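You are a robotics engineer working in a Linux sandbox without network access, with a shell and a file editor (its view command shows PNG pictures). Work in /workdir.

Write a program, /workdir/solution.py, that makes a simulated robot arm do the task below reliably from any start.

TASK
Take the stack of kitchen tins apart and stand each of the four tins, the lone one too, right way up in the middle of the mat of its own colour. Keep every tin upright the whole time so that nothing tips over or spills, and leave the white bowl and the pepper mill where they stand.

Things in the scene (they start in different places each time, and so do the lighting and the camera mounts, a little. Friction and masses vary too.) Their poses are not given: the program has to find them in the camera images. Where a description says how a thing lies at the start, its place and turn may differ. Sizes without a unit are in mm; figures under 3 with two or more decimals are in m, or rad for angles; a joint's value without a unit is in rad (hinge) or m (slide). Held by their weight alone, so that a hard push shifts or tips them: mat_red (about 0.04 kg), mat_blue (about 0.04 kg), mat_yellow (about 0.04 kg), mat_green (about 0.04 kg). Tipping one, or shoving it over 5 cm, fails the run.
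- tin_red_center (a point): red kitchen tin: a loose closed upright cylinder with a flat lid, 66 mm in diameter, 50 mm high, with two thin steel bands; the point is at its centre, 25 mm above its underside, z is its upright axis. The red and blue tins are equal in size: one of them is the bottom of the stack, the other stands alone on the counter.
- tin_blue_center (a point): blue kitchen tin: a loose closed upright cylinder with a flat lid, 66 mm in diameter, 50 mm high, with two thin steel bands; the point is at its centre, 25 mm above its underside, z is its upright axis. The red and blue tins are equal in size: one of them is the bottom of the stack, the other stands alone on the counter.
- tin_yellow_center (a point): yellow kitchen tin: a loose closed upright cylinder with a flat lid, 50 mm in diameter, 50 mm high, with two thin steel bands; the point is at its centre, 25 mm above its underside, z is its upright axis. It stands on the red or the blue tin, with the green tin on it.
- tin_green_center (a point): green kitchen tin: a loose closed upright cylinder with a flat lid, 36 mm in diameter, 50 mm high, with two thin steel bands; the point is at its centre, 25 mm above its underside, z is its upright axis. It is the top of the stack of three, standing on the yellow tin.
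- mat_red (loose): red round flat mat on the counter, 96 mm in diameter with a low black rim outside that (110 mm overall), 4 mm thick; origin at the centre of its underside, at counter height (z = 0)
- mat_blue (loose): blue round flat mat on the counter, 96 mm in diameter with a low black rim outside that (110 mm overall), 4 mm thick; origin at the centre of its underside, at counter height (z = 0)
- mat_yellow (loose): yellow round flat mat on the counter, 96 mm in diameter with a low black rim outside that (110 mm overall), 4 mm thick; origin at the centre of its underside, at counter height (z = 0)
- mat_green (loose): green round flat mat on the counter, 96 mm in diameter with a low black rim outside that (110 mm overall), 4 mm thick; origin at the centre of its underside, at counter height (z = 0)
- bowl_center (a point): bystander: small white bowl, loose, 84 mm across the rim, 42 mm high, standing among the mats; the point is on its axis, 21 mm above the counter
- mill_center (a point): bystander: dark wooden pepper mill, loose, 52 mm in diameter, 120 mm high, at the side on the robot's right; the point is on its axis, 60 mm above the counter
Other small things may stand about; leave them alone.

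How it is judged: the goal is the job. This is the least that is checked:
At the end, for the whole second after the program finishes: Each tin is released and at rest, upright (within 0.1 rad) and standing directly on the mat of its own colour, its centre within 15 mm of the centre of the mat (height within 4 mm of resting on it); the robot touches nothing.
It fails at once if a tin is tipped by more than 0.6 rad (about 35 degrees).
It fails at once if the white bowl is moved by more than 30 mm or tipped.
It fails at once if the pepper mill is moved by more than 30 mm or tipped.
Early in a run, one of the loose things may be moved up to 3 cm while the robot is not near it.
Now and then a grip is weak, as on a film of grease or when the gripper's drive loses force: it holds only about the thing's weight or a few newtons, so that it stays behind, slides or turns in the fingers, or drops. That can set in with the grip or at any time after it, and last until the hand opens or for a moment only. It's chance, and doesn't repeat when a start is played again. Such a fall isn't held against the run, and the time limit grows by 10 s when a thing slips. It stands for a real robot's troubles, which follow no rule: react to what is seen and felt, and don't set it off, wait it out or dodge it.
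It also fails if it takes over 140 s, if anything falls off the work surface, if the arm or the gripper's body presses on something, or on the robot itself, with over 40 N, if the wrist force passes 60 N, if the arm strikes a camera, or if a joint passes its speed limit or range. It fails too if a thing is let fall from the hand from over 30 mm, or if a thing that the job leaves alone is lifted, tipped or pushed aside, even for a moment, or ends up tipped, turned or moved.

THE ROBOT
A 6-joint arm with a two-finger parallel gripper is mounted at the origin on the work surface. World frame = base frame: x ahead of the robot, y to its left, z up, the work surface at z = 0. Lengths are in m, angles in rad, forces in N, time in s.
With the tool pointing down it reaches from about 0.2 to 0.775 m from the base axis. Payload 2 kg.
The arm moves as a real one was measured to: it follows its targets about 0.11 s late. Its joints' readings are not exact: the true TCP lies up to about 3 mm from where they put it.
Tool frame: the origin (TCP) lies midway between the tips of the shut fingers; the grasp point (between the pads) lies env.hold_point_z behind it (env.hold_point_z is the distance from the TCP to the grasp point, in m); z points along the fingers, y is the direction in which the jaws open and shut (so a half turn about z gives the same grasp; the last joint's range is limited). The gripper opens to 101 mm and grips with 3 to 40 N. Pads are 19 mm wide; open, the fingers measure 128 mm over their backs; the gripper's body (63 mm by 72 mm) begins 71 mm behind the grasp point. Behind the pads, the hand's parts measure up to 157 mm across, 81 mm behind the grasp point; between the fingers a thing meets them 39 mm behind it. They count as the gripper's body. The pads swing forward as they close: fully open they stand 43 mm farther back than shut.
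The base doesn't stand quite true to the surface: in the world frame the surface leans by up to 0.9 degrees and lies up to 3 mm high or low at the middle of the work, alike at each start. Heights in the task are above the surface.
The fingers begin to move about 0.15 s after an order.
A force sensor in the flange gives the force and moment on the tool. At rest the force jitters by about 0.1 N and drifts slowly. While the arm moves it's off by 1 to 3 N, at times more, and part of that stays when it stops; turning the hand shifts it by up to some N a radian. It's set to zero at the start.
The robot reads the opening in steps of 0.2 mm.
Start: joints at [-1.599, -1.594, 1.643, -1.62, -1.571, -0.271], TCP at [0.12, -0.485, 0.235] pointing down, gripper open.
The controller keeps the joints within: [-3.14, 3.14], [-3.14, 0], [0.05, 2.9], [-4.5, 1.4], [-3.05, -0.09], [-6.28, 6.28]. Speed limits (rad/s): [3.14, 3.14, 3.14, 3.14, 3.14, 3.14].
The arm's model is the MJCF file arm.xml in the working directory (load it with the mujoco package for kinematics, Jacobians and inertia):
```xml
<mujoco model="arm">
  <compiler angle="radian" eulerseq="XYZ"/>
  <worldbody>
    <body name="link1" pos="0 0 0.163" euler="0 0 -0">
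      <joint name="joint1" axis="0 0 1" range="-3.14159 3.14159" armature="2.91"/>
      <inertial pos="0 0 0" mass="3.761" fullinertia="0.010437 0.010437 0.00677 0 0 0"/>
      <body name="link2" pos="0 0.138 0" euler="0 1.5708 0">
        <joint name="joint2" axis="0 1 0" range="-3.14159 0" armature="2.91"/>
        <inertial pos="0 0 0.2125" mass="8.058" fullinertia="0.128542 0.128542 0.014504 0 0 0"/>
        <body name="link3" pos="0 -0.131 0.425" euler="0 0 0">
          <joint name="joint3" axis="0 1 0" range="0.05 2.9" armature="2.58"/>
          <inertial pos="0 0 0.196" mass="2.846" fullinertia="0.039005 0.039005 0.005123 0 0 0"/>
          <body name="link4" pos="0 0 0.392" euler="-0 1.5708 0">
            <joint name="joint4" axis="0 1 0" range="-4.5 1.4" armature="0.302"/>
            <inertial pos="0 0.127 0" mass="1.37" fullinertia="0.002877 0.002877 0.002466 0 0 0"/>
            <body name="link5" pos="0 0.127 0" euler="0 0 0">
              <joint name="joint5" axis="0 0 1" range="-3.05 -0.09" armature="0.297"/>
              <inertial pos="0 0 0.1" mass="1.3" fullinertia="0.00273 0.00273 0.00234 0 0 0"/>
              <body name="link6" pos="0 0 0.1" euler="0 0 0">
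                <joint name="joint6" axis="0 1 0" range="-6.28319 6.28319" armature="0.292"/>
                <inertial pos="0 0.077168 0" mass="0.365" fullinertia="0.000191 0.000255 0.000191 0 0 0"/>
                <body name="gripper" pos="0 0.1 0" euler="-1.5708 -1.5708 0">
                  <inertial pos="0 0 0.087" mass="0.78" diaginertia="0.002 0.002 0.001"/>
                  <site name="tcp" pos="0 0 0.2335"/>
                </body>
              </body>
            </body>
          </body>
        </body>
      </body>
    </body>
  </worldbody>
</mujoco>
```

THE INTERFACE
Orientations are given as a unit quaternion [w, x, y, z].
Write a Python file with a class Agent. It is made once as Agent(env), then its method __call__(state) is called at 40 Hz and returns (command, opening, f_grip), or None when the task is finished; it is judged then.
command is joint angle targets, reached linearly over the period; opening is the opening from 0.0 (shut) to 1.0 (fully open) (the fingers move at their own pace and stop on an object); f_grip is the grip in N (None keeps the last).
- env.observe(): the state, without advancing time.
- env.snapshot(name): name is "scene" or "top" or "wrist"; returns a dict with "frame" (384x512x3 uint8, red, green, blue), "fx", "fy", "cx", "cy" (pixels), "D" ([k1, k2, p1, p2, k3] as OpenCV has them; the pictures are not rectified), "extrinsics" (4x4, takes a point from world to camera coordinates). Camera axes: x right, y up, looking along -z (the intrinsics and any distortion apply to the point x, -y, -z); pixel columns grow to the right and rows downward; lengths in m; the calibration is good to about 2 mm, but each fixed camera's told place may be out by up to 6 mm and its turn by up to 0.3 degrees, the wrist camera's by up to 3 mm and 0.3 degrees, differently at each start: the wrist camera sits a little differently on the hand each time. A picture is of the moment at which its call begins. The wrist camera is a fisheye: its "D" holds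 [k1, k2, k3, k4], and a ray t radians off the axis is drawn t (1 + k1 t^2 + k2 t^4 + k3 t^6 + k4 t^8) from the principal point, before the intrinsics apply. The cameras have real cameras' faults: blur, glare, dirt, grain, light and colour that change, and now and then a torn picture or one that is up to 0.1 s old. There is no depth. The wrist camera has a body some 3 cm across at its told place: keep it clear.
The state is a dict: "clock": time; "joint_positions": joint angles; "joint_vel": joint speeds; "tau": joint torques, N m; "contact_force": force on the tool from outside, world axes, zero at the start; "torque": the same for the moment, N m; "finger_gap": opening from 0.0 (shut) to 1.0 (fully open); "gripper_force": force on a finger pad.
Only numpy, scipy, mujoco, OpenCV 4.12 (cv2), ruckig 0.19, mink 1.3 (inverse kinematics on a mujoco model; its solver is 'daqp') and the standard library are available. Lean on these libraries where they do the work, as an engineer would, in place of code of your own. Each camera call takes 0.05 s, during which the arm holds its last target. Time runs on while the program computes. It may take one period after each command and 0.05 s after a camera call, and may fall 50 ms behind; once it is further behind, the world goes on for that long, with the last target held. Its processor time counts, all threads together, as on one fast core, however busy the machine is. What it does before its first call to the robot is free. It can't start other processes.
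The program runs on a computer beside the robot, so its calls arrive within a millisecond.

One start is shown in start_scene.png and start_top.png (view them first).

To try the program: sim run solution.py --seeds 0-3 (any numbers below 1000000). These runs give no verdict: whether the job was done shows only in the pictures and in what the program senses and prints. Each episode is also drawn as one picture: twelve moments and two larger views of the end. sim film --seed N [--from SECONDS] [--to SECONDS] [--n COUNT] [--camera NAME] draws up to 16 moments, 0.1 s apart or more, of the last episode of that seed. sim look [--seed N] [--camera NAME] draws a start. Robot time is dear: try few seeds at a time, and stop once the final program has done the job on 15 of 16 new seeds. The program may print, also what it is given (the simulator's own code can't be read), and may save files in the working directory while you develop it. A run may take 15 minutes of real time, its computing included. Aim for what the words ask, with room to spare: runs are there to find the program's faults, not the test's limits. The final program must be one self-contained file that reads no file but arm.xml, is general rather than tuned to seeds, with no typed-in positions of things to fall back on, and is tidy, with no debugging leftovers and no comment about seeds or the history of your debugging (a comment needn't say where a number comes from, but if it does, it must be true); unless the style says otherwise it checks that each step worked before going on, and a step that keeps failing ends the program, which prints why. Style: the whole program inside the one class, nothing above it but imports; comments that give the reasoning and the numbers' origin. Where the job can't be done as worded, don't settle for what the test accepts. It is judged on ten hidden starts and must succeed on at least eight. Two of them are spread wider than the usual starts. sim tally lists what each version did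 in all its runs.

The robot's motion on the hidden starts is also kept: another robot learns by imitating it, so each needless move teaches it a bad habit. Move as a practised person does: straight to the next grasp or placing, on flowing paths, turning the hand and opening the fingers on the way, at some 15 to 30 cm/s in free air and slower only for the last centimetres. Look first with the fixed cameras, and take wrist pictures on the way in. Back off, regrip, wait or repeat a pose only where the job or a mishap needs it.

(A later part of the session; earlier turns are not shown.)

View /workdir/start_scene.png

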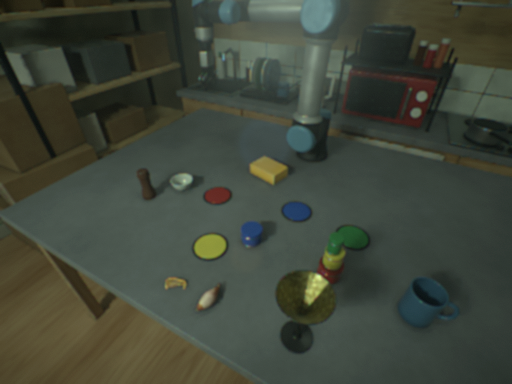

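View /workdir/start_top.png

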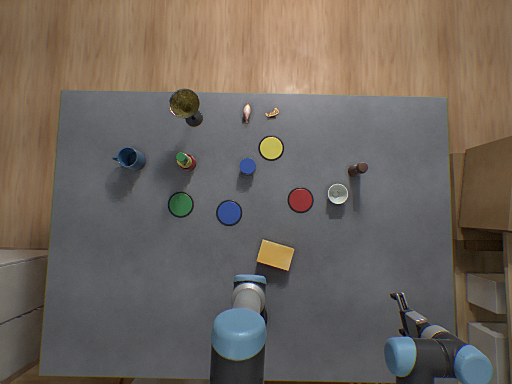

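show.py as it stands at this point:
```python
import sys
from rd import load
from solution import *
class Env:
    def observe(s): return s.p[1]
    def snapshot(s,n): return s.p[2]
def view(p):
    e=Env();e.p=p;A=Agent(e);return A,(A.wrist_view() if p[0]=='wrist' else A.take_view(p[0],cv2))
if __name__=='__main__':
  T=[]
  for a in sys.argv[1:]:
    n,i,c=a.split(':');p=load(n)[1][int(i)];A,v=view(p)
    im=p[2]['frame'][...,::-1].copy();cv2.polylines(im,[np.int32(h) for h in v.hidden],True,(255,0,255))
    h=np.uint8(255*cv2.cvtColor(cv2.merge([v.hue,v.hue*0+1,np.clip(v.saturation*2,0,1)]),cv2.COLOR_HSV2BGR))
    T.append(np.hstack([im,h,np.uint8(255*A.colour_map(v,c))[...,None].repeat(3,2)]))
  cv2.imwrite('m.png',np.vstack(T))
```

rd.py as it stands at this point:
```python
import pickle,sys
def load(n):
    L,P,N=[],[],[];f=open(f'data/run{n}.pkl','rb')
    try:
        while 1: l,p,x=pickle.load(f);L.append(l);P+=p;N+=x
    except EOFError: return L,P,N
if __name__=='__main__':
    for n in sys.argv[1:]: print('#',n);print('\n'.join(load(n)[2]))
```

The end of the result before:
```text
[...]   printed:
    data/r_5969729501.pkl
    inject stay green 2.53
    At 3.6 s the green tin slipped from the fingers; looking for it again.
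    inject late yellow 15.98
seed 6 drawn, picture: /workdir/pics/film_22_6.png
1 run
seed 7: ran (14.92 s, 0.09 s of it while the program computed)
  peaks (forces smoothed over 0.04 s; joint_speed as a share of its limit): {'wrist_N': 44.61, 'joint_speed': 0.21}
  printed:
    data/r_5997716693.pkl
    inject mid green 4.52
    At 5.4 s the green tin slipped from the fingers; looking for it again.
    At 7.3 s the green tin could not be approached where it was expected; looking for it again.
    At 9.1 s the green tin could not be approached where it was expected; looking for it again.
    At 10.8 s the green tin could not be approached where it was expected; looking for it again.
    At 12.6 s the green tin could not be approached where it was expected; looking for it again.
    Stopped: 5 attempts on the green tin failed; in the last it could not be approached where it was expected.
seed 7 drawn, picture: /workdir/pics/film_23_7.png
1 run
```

```bash
cd /workdir; cat > tr.py <<'E'
import sys
from show import *
np.set_printoptions(precision=1,suppress=True)
L,P,N=load(sys.argv[1]);A,_=view(P[0]);a,b=map(float,sys.argv[2:4])
for l in L:
    A.state=s=l[0]
    if a<=s['clock']<=b: print('%.2f'%s['clock'],l[1]*1000,A.tool_pose()[0]*1000,s['contact_force'],'%.1f %.1f'%(s['finger_gap']*101,s['gripper_force']))
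E
python rd.py 4 | grep -E 'yellow|sag|=='| sed -n 5,30p; python rd.py 1 5 0| grep -E 'sag|touched'; python rd.py i6 | awk '$1>3 && $1<9 || $1>14.5'; python rd.py i7 | awk '$1>4.4 && $1<8'; sim film --seed 7 --from 4.5 --to 7.5 --n 12 --camera wrist;  sim film --seed 6 --from 15.7 --to 16.46 --n 8 --camera wrist
```

```text
6.05 p8 == touched [600.6 -80.3  14.6] yaw -0.13 rem 6.1
7.00 p10 yellow tin 0.96 [595.9  88.   49.5] [-1.6 -0.5]
7.00 p10 yellow tin 0.96 [595.9  88.   49.5] [ 0. -0.]
7.28 p11 yellow tin 0.95 [596.4  90.2  49.5] [0.5 2.2]
7.28 p11 yellow tin 0.94 [596.4  90.2  49.5] [0. 0.]
7.83 p11 == arrived [596.4  90.2  57.8] yaw 0.15 rem 0.0
8.93 p14 yellow bands 0.26 [589.9 164.8  81.5] [12.5  5.9]
8.93 p14 sag 28.6 [-1.4]
8.93 p14 yellow mat 0.82 [553.2 257.1   0.1] [ 3.8 -0.3]
8.93 p14 yellow mat 0.85 [553.2 257.1   0.1] [-0.  0.]
9.20 p15 yellow bands 0.45 [562.  227.1  29.6] [ 0.9 -0.3]
9.20 p15 sag 30.0 [0.1]
9.20 p15 yellow mat 0.93 [555.5 259.7   0.1] [2.3 2.6]
9.20 p15 yellow mat 0.94 [555.5 259.7   0.1] [0. 0.]
9.80 p15 == touched [556.3 256.8  41.5] yaw 0.44 rem 35.1
10.03 p16 yellow bands 0.39 [557.2 256.5   3.2] [ 0.9 -0.3]
10.03 p16 yellow mat 0.95 [555.8 259.1   0.1] [ 0.3 -0.6]
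10.03 p16 yellow mat 0.95 [555.8 259.1   0.1] [ 0. -0.]
12.57 p18 == arrived [ 567.9 -254.9    0.3] yaw -0.01 rem 0.0
13.95 p21 sag -2.1 [-0.6]
14.22 p22 sag -2.0 [-0.1]
14.95 p22 == touched [430.1 -37.1   5.1] yaw 0.32 rem 6.1
16.70 p25 == arrived [597.   90.8   2. ] yaw 0.56 rem 0.0
18.35 p28 sag -0.0 [-0.5]
18.62 p29 sag 0.0 [-0.5]
19.32 p29 == touched [430.3 348.2   7. ] yaw 1.10 rem 6.3
5.01 p6 sag 1.1 [-2.1]
5.28 p7 sag 0.0 [-2.7]
6.03 p7 == touched [585.5 269.3  16. ] yaw 0.44 rem 5.9
10.48 p13 sag -1.1 [-2.4]
10.76 p14 sag -2.2 [-1.5]
11.51 p14 == touched [435.3  93.2  11.4] yaw 0.23 rem 6.0
14.68 p20 sag 2.1 [-2.7]
14.96 p21 sag 1.0 [-2.4]
15.36 p21 == touched [ 690.5 -152.9   11.7] yaw -0.10 rem 12.5
18.43 p27 sag 0.0 [-2.4]
18.71 p28 sag -1.0 [-2.]
19.41 p28 == touched [616.3 104.    6.4] yaw 0.31 rem 6.3
5.49 p6 sag -1.1 [0.5]
5.77 p7 sag -0.0 [0.5]
6.34 p7 == touched [395.2 163.3  17.2] yaw -0.30 rem 8.0
9.39 p13 sag 1.1 [1.1]
9.67 p14 sag 1.1 [1.1]
10.39 p14 == touched [716.4  58.9  12. ] yaw -0.71 rem 6.1
13.47 p20 sag -1.0 [0.2]
13.74 p21 sag -1.0 [0.9]
14.47 p21 == touched [515.1 383.7   7.2] yaw 0.05 rem 6.1
18.14 p27 sag 5.3 [-0.]
18.42 p28 sag 5.3 [-0.6]
18.99 p28 == touched [ 554.9 -233.1   11.1] yaw -0.39 rem 12.7
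4.57 p6 sag 3.4 [0.2]
4.84 p7 sag 2.3 [0.3]
5.39 p7 == touched [508.6 179.7  18.3] yaw 0.34 rem 8.8
8.22 p13 sag 1.1 [0.8]
8.49 p14 sag 0.0 [-0.2]
9.22 p14 == touched [ 604.4 -138.2   11.1] yaw 0.28 rem 6.2
12.69 p20 sag -2.1 [0.6]
12.97 p21 sag -2.0 [0.2]
13.67 p21 == touched [659.5 186.3   6.9] yaw 1.18 rem 6.3
17.12 p27 sag -4.0 [0.]
17.39 p28 sag -4.0 [-0.]
18.12 p28 == touched [ 418.5 -319.7    4. ] yaw 0.06 rem 6.3
3.33 p5 == slipped [ 407.  -244.7  147.2] yaw -0.68 rem 136.9
3.76 p6 green tin 0.60 [ 344.1 -345.1   -2.8] [-38.5 -38.8]
3.76 p6 green bands 0.42 [ 321.2 -357.2   -2.8] [-61.4 -50.8]
3.76 p6 green tin 0.41 [ 330.7 -354.8   -2.8] [9.4 2.3]
3.76 p6 green tin 0.62 [ 346.  -344.3    1.2] [-36.7 -38. ]
3.76 p6 green bands 0.43 [ 323.4 -356.2    1.2] [-59.2 -49.9]
3.76 p6 green tin 0.94 [ 375.  -334.7   97. ] [ -7.7 -28.4]
3.76 p6 green tin 0.97 [ 374.2 -333.4   97. ] [-0.8  1.3]
3.76 p6 green bands 0.39 [ 373.  -336.2   97. ] [ -9.7 -29.9]
3.76 p6 green tin 0.97 [ 373.6 -333.1   97. ] [0.6 3.2]
3.76 p6 green tin 0.64 [ 366.4 -337.8   47. ] [-16.2 -31.4]
3.76 p6 green bands 0.48 [ 333.3 -349.    47. ] [-49.4 -42.7]
3.76 p6 green mat 0.00 [683.  295.5   0.4] [66.1 16.9]
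3.96 p7 green tin 0.96 [ 374.2 -333.4   97. ] [0. 0.]
3.96 p7 green tin 0.96 [ 374.2 -333.4   97. ] [0. 0.]
4.23 p8 green tin 0.97 [ 373.1 -333.5   97. ] [-1.1 -0.1]
4.23 p8 green tin 0.97 [ 373.1 -333.5   97. ] [0. 0.]
4.81 p8 == arrived [ 373.1 -333.5  108.8] yaw -0.86 rem 0.0
4.83 p10 MOVED red 0.004 [-15.8  -8.9   0. ]
7.81 p11 green bands 0.50 [580.4 186.8  78.9] [-0.5 -0.7]
7.81 p11 sag -1.1 [0.5]
7.81 p11 green mat 0.83 [618.9 281.5   0.4] [2.  2.9]
7.81 p11 green mat 0.82 [618.9 281.5   0.4] [0. 0.]
8.08 p12 green bands 0.84 [607.6 253.7  63.6] [-0.6 -0.2]
8.08 p12 sag -1.1 [0.4]
8.08 p12 green mat 0.89 [621.4 281.4   0.4] [ 2.5 -0.1]
8.08 p12 green mat 0.90 [620.6 281.2   0.4] [-0.8 -0.2]
8.86 p12 == touched [620.6 281.2  16.1] yaw 0.29 rem 5.9
15.86 p18 yellow bands 0.38 [527.1 300.7  93.2] [-0.5 -0.4]
15.86 p18 sag -1.1 [0.4]
15.86 p18 yellow mat 0.74 [553.9 405.    0.8] [2.2 3.9]
15.86 p18 yellow mat 0.73 [553.9 405.    0.8] [0. 0.]
16.13 p19 yellow bands 0.67 [545.9 372.5  87. ] [-0.4 -0.5]
16.13 p19 sag -1.1 [0.4]
16.13 p19 yellow mat 0.78 [556.2 406.2   0.8] [2.3 1.2]
16.13 p19 yellow mat 0.79 [556.2 406.2   0.8] [0. 0.]
5.14 p5 == slipped [ 517.7 -146.4  112.7] yaw -0.27 rem 105.7
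5.57 p6 green tin 0.70 [ 521.4 -126.5   -1.4] [ -9.6 -44.4]
5.57 p6 green tin 0.73 [ 521.4 -123.1   -1.4] [0.  3.4]
5.57 p6 green bands 0.17 [ 504.  -122.4   -1.4] [-27.  -40.3]
5.57 p6 green tin 0.47 [ 512.3 -119.6   -1.4] [8.3 2.9]
5.57 p6 green tin 0.69 [ 523.  -127.2    2.6] [ -8.1 -45.1]
5.57 p6 green bands 0.17 [ 504.8 -123.8    2.6] [-26.2 -41.6]
5.57 p6 green mat 0.92 [ 479.2 -350.6   -2.9] [ 3.  -1.5]
5.57 p6 green mat 0.92 [ 479.2 -350.6   -2.9] [0. 0.]
6.27 p6 == arrived [531.  -82.1  88.6] yaw -0.27 rem 0.0
6.42 p7 green tin 0.74 [ 524.1 -120.6   -1.4] [ -7.  -38.5]
6.42 p7 green tin 0.72 [ 525.3 -116.1   -1.4] [1.2 4.5]
6.42 p7 green bands 0.12 [440.4  -6.9  -1.4] [-90.6  75.2]
6.42 p7 green tin 0.74 [ 525.8 -120.3    2.6] [ -5.3 -38.2]
6.42 p7 green bands 0.11 [442.4  -8.3   2.6] [-88.6  73.9]
6.42 p7 green mat 0.29 [ 480.  -331.4   -2.9] [ 0.7 19.2]
6.49 p8 green tin 0.73 [ 525.1 -116.8   -1.4] [-0.2 -0.8]
6.49 p8 green tin 0.73 [ 525.3 -116.1   -1.4] [0.2 0.8]
6.77 p9 green tin 0.74 [ 524.2 -121.1   -1.4] [-1.1 -5. ]
6.77 p9 green tin 0.75 [ 524.2 -121.1   -1.4] [ 0. -0.]
6.89 p10 green tin 0.75 [ 524.7 -123.5   -1.4] [ 0.5 -2.4]
6.89 p10 green tin 0.75 [ 525.  -122.9   -1.4] [0.3 0.6]
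7.32 p10 == touched [ 525.1 -123.    21. ] yaw -0.43 rem 10.6
7.47 p11 green tin 0.74 [ 528.4 -126.2   -1.6] [ 3.4 -3.3]
7.47 p11 green tin 0.76 [ 527.8 -125.9   -1.6] [-0.6  0.2]
7.47 p11 green bands 0.12 [ 482.9 -150.7   -1.6] [-42.1 -27.8]
7.47 p11 green tin 0.73 [ 530.9 -126.6    2.4] [ 5.9 -3.7]
7.47 p11 green bands 0.12 [ 485.3 -151.4    2.4] [-39.7 -28.6]
7.47 p11 green mat 0.02 [ 507.3 -319.    -2.9] [28.1 31.6]
picture: /workdir/pics/part_0_7.png
picture: /workdir/pics/part_1_6.png
```

View /workdir/pics/part_0_7.png

View /workdir/pics/part_1_6.png

```bash
cd /workdir; python tr.py 4 8.0 9.0; echo; python tr.py i6 16.05 16.5; echo; python tr.py i6 2.5 3.45; echo; python tr.py 1 14.9 15.5
```

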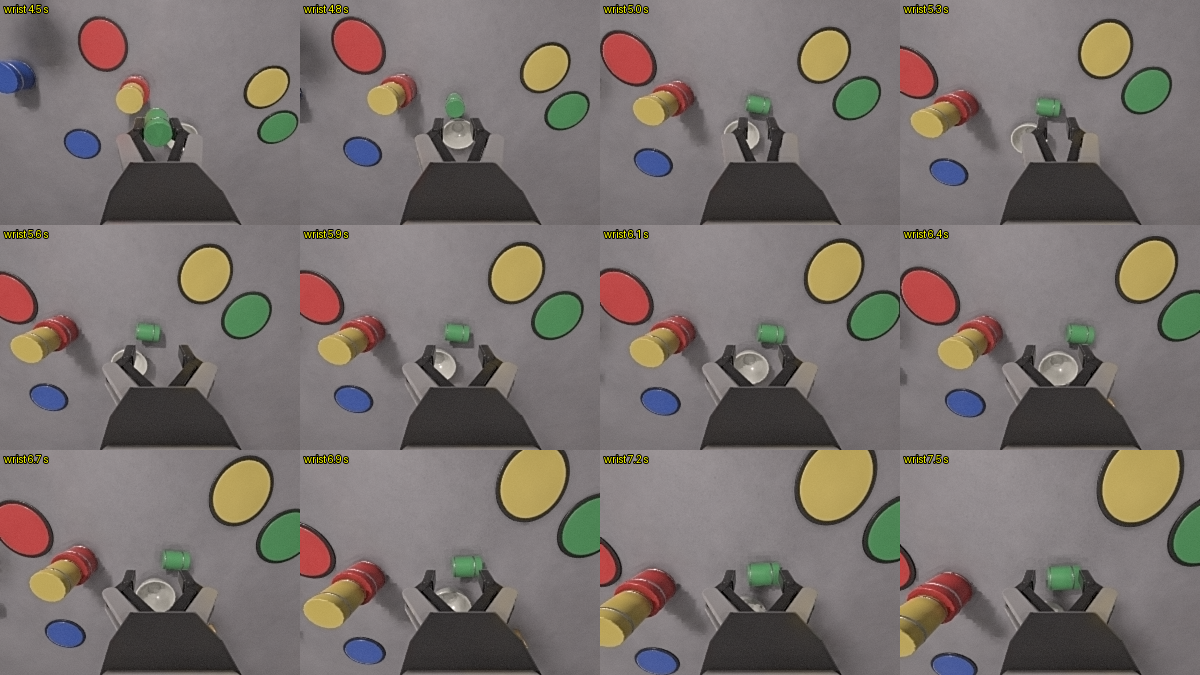

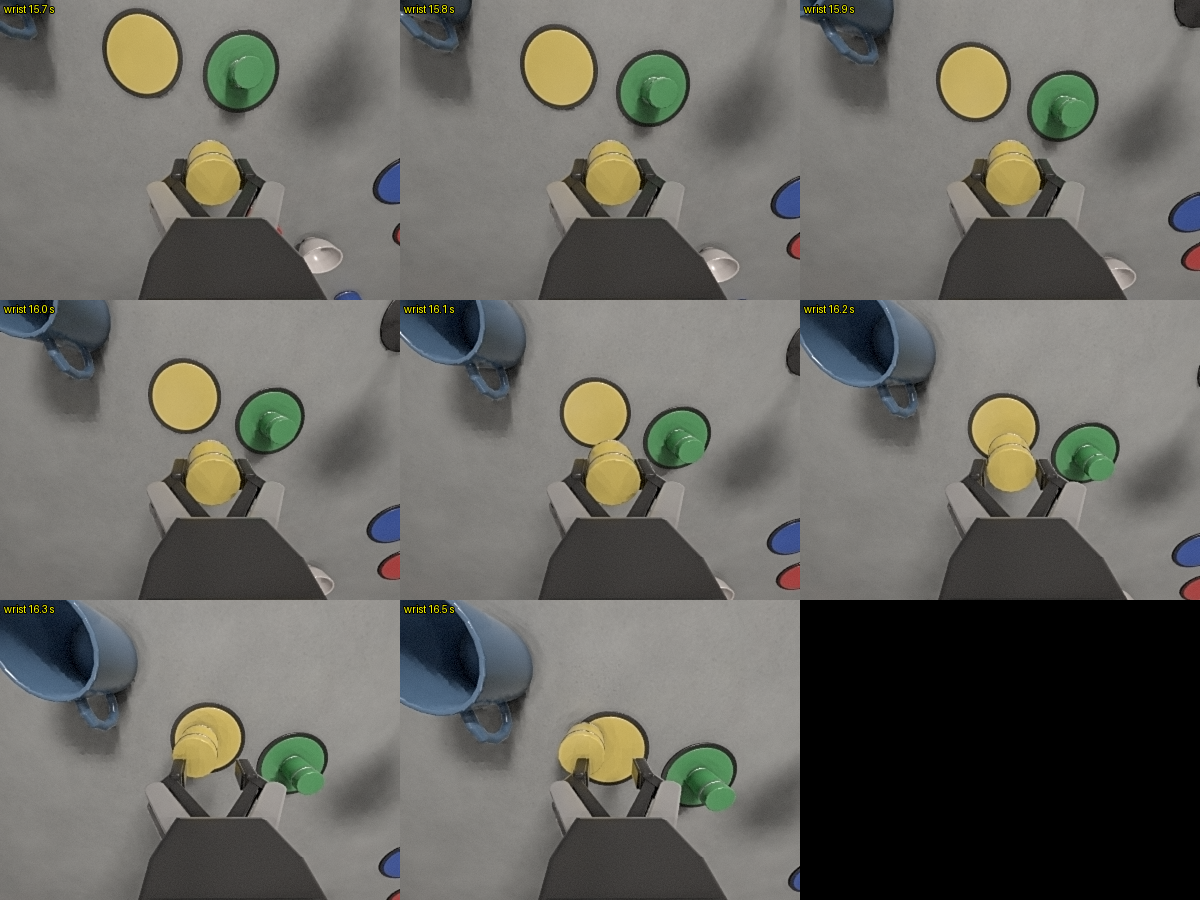

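```text
8.00 [596.4  90.2  57.8] [596.3  90.2  57.9] [ 6.4 -0.6 -0.1] 71.9 0.0
8.03 [596.4  90.2  57.8] [596.3  90.2  57.9] [ 6.4 -0.7  0. ] 69.0 0.0
8.05 [596.4  90.2  57.8] [596.3  90.2  57.8] [ 6.7 -0.8 -0.2] 65.9 0.0
8.07 [596.4  90.2  57.8] [596.4  90.3  57.8] [ 6.4 -0.9 -0.2] 62.6 0.0
8.10 [596.4  90.2  57.8] [596.4  90.2  57.8] [ 6.4 -0.9 -0.1] 59.5 0.0
8.12 [596.4  90.2  57.8] [596.4  90.3  57.8] [ 6.5 -0.9  0.1] 56.2 0.0
8.15 [596.4  90.2  57.8] [596.4  90.2  57.8] [ 6.3 -0.8 -0. ] 53.1 0.0
8.18 [596.4  90.2  57.8] [596.4  90.2  57.8] [ 5.3 -0.3  4. ] 50.0 3.2
8.20 [596.4  90.2  57.8] [596.5  90.3  58. ] [ 6.4 -0.7  0.4] 49.7 14.6
8.22 [596.4  90.2  58.4] [596.5  90.3  58. ] [ 6.5 -0.5  1.7] 49.7 14.9
8.25 [596.4  90.2  59.7] [596.5  90.3  58. ] [ 6.6 -0.6  2.1] 49.7 14.8
8.28 [596.4  90.2  61.6] [596.5  90.3  58. ] [ 7.1 -0.4  0.7] 49.7 14.8
8.30 [596.4  90.2  64.1] [596.4  90.3  58.1] [ 6.6 -0.3 -1.6] 49.7 14.6
8.32 [596.4  90.2  67.2] [596.2  90.3  58.4] [ 6.3 -0.3 -2.3] 49.7 14.6
8.35 [596.4  90.2  70.9] [596.1  90.3  59.2] [ 6.2 -0.4 -2.6] 49.7 14.6
8.38 [596.4  90.2  75.3] [596.   90.3  60.5] [ 5.7 -0.8 -2.9] 49.7 14.6
8.40 [596.4  90.2  80.2] [596.   90.3  62.3] [ 5.4 -0.8 -3.3] 49.7 14.6
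8.43 [596.4  90.2  84.5] [596.   90.3  64.8] [ 4.8 -1.  -3.1] 49.7 14.6
8.45 [596.3  90.4  88. ] [596.   90.3  67.8] [ 4.9 -1.1 -2.5] 49.5 14.4
8.47 [596.1  91.4  91. ] [596.   90.3  71.4] [ 5.5 -0.7 -2.1] 49.5 14.4
8.50 [595.6  93.   93.5] [596.1  90.3  75.3] [ 4.2 -1.3 -2.2] 49.5 14.4
8.53 [594.9  95.6  95.5] [596.2  90.3  79.2] [ 4.4 -2.3 -2.2] 49.5 14.3
8.55 [593.9  99.1  97.1] [596.3  90.6  82.9] [ 5.3 -2.1 -1.8] 49.4 14.3
8.57 [592.7 103.4  98.1] [596.2  91.3  86.3] [ 5.1 -2.8 -1.9] 49.2 14.3
8.60 [591.3 108.5  98.6] [595.9  92.5  89.3] [ 6.1 -3.3 -2. ] 49.2 14.3
8.62 [589.7 114.1  98.6] [595.4  94.4  91.9] [ 6.3 -3.7 -1.1] 49.1 14.3
8.65 [587.9 120.3  98.1] [594.7  97.   93.9] [ 7.3 -3.2 -1.3] 48.8 15.6
8.68 [586.1 127.   97.3] [593.8 100.4  95.5] [ 7.5 -3.3 -0.7] 48.8 15.6
8.70 [584.2 133.7  96.1] [592.6 104.5  96.6] [ 7.  -2.7 -0.8] 48.8 15.6
8.72 [582.3 140.3  94.8] [591.3 109.3  97.2] [ 7.  -2.  -0.6] 48.8 15.6
8.75 [580.5 146.9  93.3] [589.9 114.7  97.4] [ 6.8 -2.1 -1.7] 48.8 15.6
8.78 [578.6 153.4  91.6] [588.2 120.5  97.1] [ 7.7 -1.5 -0.3] 48.8 15.6
8.80 [576.8 159.9  89.9] [586.4 126.6  96.4] [ 8.2 -1.3 -0.5] 48.8 15.6
8.82 [575.  166.5  88.1] [584.7 133.   95.5] [ 7.  -0.4 -1.2] 48.8 15.6
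8.85 [573.1 173.   86.4] [582.9 139.4  94.3] [ 6.   0.  -1.3] 48.8 15.6
8.88 [571.3 179.5  84.6] [581.  145.9  93. ] [ 6.8 -1.3 -0.8] 48.8 15.6
8.90 [567.6 192.5  81. ] [579.2 152.4  91.5] [ 7.5  0.7 -1.4] 48.8 15.6
8.93 [564.4 205.4  77. ] [577.3 158.9  89.9] [ 7.2  0.5 -0.8] 48.8 15.6
9.00 [563.5 211.7  74.7] [571.4 179.5  84.4] [ 6.8  2.3 -3.2] 48.8 15.6

16.06 [549.4 386.7  90.5] [540.8 352.8  99.7] [-8.9 -5.6 -0.4] 49.7 14.6
16.08 [550.7 391.8  86.8] [542.8 359.8  98.7] [-7.8 -4.9  0.3] 49.7 14.6
16.11 [552.5 399.3  78.1] [544.6 366.6  97.2] [-8.  -5.5  1.6] 49.7 14.6
16.13 [553.9 403.6  68.9] [546.3 373.   95.3] [-8.6 -5.6  1.1] 49.7 14.6
16.21 [554.8 405.   63.7] [550.5 389.9  85.7] [-7.3 -5.2 -0.2] 52.0 0.0
16.23 [555.7 405.8  58.6] [551.1 393.5  82.3] [-7.9 -6.2  2.2] 52.0 0.0
16.26 [556.1 406.1  53.8] [552.2 396.8  78.6] [-6.2 -5.8  1.1] 52.0 0.0
16.28 [556.2 406.2  49.3] [553.1 399.6  74.3] [-7.8 -6.7  0. ] 52.0 0.0
16.31 [556.2 406.2  45. ] [553.9 401.7  69.5] [-7.8 -6.2 -0.7] 52.0 0.0
16.33 [556.2 406.2  41. ] [554.6 403.3  64.5] [-10.8  -5.    6.3] 52.0 5.1
16.36 [556.2 406.2  37.3] [555.  404.5  59.7] [-6.5 -6.5 -0.1] 50.0 0.0
16.38 [556.2 406.2  33.8] [555.4 405.1  54.9] [-7.1 -5.8  0.1] 46.9 0.0
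16.41 [556.2 406.2  30.5] [555.7 405.6  50.4] [-4.3 -7.2 -0.1] 43.8 0.0
16.43 [556.2 406.2  27.6] [556.1 406.3  46.9] [-12.5 -26.2  70.8] 44.6 34.9

2.51 [ 370.2 -336.4  108.8] [ 370.3 -336.5  109. ] [-3.8  0.6  1. ] 35.6 13.3
2.53 [ 370.2 -336.4  109.4] [ 370.3 -336.5  109. ] [-3.1  0.3  1.8] 35.6 13.5
2.56 [ 370.2 -336.4  110.7] [ 370.3 -336.5  108.9] [-3.2 -0.   2. ] 35.6 13.5
2.58 [ 370.2 -336.4  112.6] [ 370.3 -336.5  109. ] [-3.  -0.1  0.9] 35.6 13.4
2.61 [ 370.2 -336.4  115.1] [ 370.2 -336.4  109.1] [-3.2  0.5 -1.1] 35.6 13.3
2.63 [ 370.2 -336.4  118.2] [ 370.2 -336.3  109.5] [-3.2  0.5 -1.3] 35.6 13.3
2.66 [ 370.2 -336.4  121.9] [ 370.1 -336.2  110.3] [-2.9  0.6 -1.1] 35.6 13.3
2.68 [ 370.2 -336.4  126.3] [ 370.1 -336.1  111.6] [-3.   0.9 -2.2] 35.6 13.3
2.71 [ 370.2 -336.4  131.3] [ 370.1 -336.1  113.4] [-3.3  0.7 -1.8] 37.3 0.0
2.73 [ 370.2 -336.4  135.6] [ 370.1 -336.1  115.9] [-2.4  0.9 -2.4] 37.9 0.0
2.76 [ 370.3 -336.2  139.2] [ 370.1 -336.1  119. ] [-3.5  0.1 -2. ] 37.9 0.0
2.78 [ 370.7 -335.2  142.3] [ 370.1 -336.2  122.6] [-3.3 -1.  -0.9] 38.1 0.0
2.81 [ 371.4 -333.5  145.1] [ 370.1 -336.3  126.5] [-3.8 -1.5  0. ] 38.1 0.0
2.83 [ 372.5 -330.8  147.5] [ 370.3 -336.3  130.5] [-2.8 -0.9  1.3] 38.1 0.0
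2.86 [ 373.9 -327.2  149.6] [ 370.5 -336.   134.3] [-3.9 -0.3  0.4] 38.1 0.0
2.88 [ 375.7 -322.8  151.1] [ 370.8 -335.4  137.7] [-4.4 -1.2 -0.7] 38.1 0.1
2.91 [ 377.7 -317.7  152.3] [ 371.3 -334.1  140.9] [-5.  -0.8 -0.4] 38.1 0.1
2.93 [ 380.1 -311.9  153. ] [ 372.1 -332.2  143.7] [-4.3 -1.3 -0.4] 38.1 0.0
2.96 [ 382.5 -305.9  153.3] [ 373.2 -329.5  146.1] [-4.6 -2.2 -0.1] 38.1 0.0
2.98 [ 384.9 -299.9  153.3] [ 374.7 -326.   148.2] [-4.9 -2.1  0.8] 38.1 0.0
3.01 [ 387.3 -293.8  153.1] [ 376.3 -321.9  149.8] [-4.6 -0.8  0.2] 38.1 0.0
3.03 [ 389.7 -287.8  152.7] [ 378.3 -317.1  151. ] [-5.2 -0.5  0.2] 38.1 0.0
3.06 [ 392.1 -281.8  152.1] [ 380.4 -311.8  151.8] [-3.3  0.1  1.2] 35.9 0.0
3.08 [ 394.5 -275.8  151.4] [ 382.6 -306.3  152.3] [-2.6  0.9  0.5] 32.9 0.0
3.11 [ 396.9 -269.8  150.6] [ 385.  -300.6  152.6] [-3.3  0.4  0.9] 29.8 0.0
3.13 [ 399.1 -264.4  149.9] [ 387.3 -294.8  152.5] [-4.3  2.1  1.7] 26.9 0.0
3.16 [ 401.  -259.7  149.2] [ 389.7 -288.9  152.3] [-3.3  2.4  1.5] 26.1 0.0
3.18 [ 402.7 -255.5  148.7] [ 392.  -282.9  151.8] [-2.3  2.   2.5] 26.1 0.0
3.21 [ 404.1 -252.   148.2] [ 394.3 -277.1  151.3] [-2.2  1.3  2.5] 25.9 0.0
3.23 [ 405.3 -249.1  147.8] [ 396.5 -271.6  150.7] [-2.7  2.   1. ] 25.9 0.0
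3.26 [ 406.2 -246.8  147.5] [ 398.5 -266.5  150.1] [-3.6  1.1  1.1] 25.9 0.0
3.28 [ 406.8 -245.3  147.2] [ 400.4 -261.8  149.5] [-3.6  0.6 -0. ] 25.9 0.0
3.31 [ 407.  -244.7  147.2] [ 402.  -257.7  149. ] [-3.4  1.4 -0.3] 25.9 0.0
3.33 [ 407.  -244.7  147.2] [ 403.4 -254.1  148.5] [-3.1  1.5  0.5] 25.9 0.0
3.36 [ 407.  -244.7  147.2] [ 404.5 -251.2  148.1] [-2.2  2.2  0.7] 25.9 0.0
3.38 [ 407.  -244.7  147.2] [ 405.4 -249.   147.8] [-3.7  1.1 -0. ] 25.9 0.0
3.41 [ 407.  -244.7  147.2] [ 406.  -247.4  147.7] [-3.7  1.9  0.3] 25.9 0.0
3.43 [ 407.  -244.7  147.2] [ 406.4 -246.4  147.5] [-3.6  1.1  0.4] 25.9 0.0

14.91 [ 671.1 -158.3   47.3] [ 641.7 -169.3   54.6] [ 3.2  6.1 -0.8] 65.5 25.1
14.93 [ 678.4 -155.    41.9] [ 648.1 -167.2   53.6] [ 2.8  5.9 -2.4] 65.5 25.1
14.96 [ 683.9 -153.1   35.3] [ 654.1 -165.2   52.4] [ 2.3  5.3 -2.6] 65.5 25.1
15.03 [ 686.3 -152.7   31.8] [ 669.6 -158.9   46.3] [ 5.4  6.7 -3.5] 65.5 25.1
15.06 [ 688.5 -152.6   28.3] [ 673.  -157.3   44.1] [ 2.3  8.1 -1. ] 65.5 25.1
15.08 [ 690.1 -152.7   24.9] [ 676.4 -156.    41.7] [ 2.9  6.8 -0.6] 65.5 25.1
15.11 [ 690.9 -153.    21.7] [ 679.6 -154.9   38.8] [ 2.6  6.3 -1.4] 65.5 25.1
15.13 [ 691.1 -153.1   18.6] [ 682.4 -154.1   35.5] [ 2.8  7.1 -2.3] 65.5 25.1
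15.16 [ 691.1 -153.1   16.2] [ 684.9 -153.5   32.1] [ 3.   7.5 -2.7] 65.5 25.1
15.18 [ 691.1 -153.1   14.2] [ 686.8 -153.2   28.7] [ 3.3  7.2 -3.7] 65.5 25.1
15.21 [ 691.1 -153.1   12.6] [ 688.2 -153.    25.4] [ 2.6  6.5 -4.1] 65.5 25.1
15.23 [ 691.1 -153.1   11.3] [ 689.2 -153.    22.3] [ 2.4  7.5 -3.9] 65.5 25.1
15.26 [ 691.1 -153.1   10.3] [ 689.7 -152.9   19.4] [ 2.8  7.8 -3.9] 65.5 25.1
15.28 [ 691.1 -153.1    9.5] [ 690.1 -152.9   17. ] [ 2.3  8.  -3.8] 65.5 25.1
15.31 [ 691.1 -153.1    8.8] [ 690.3 -152.9   14.9] [ 2.1  7.5 -4.2] 65.5 25.1
15.33 [ 691.1 -153.1    8.3] [ 690.4 -152.9   13.1] [ 2.6  6.6 -3.7] 65.5 25.1
15.36 [ 690.5 -152.9   11.7] [ 690.5 -152.9   11.7] [ 2.5  6.5 -1. ] 65.5 25.3
15.38 [ 690.5 -152.9   11.7] [ 690.8 -153.    10.9] [-1.2  7.2 21.3] 65.7 17.3
15.41 [ 690.5 -152.9   11.7] [ 691.3 -153.2   11.1] [ 0.3  7.6 16.1] 65.7 16.9
15.43 [ 690.5 -152.9   11.7] [ 691.4 -153.1   11.3] [2.8 7.  5.6] 65.7 16.1
15.46 [ 690.5 -152.9   11.7] [ 691.2 -153.1   11.4] [3.  6.7 1.1] 65.7 15.9
15.48 [ 690.5 -152.9   11.7] [ 690.9 -153.    11.4] [ 2.8  6.6 -0. ] 65.7 16.1
```

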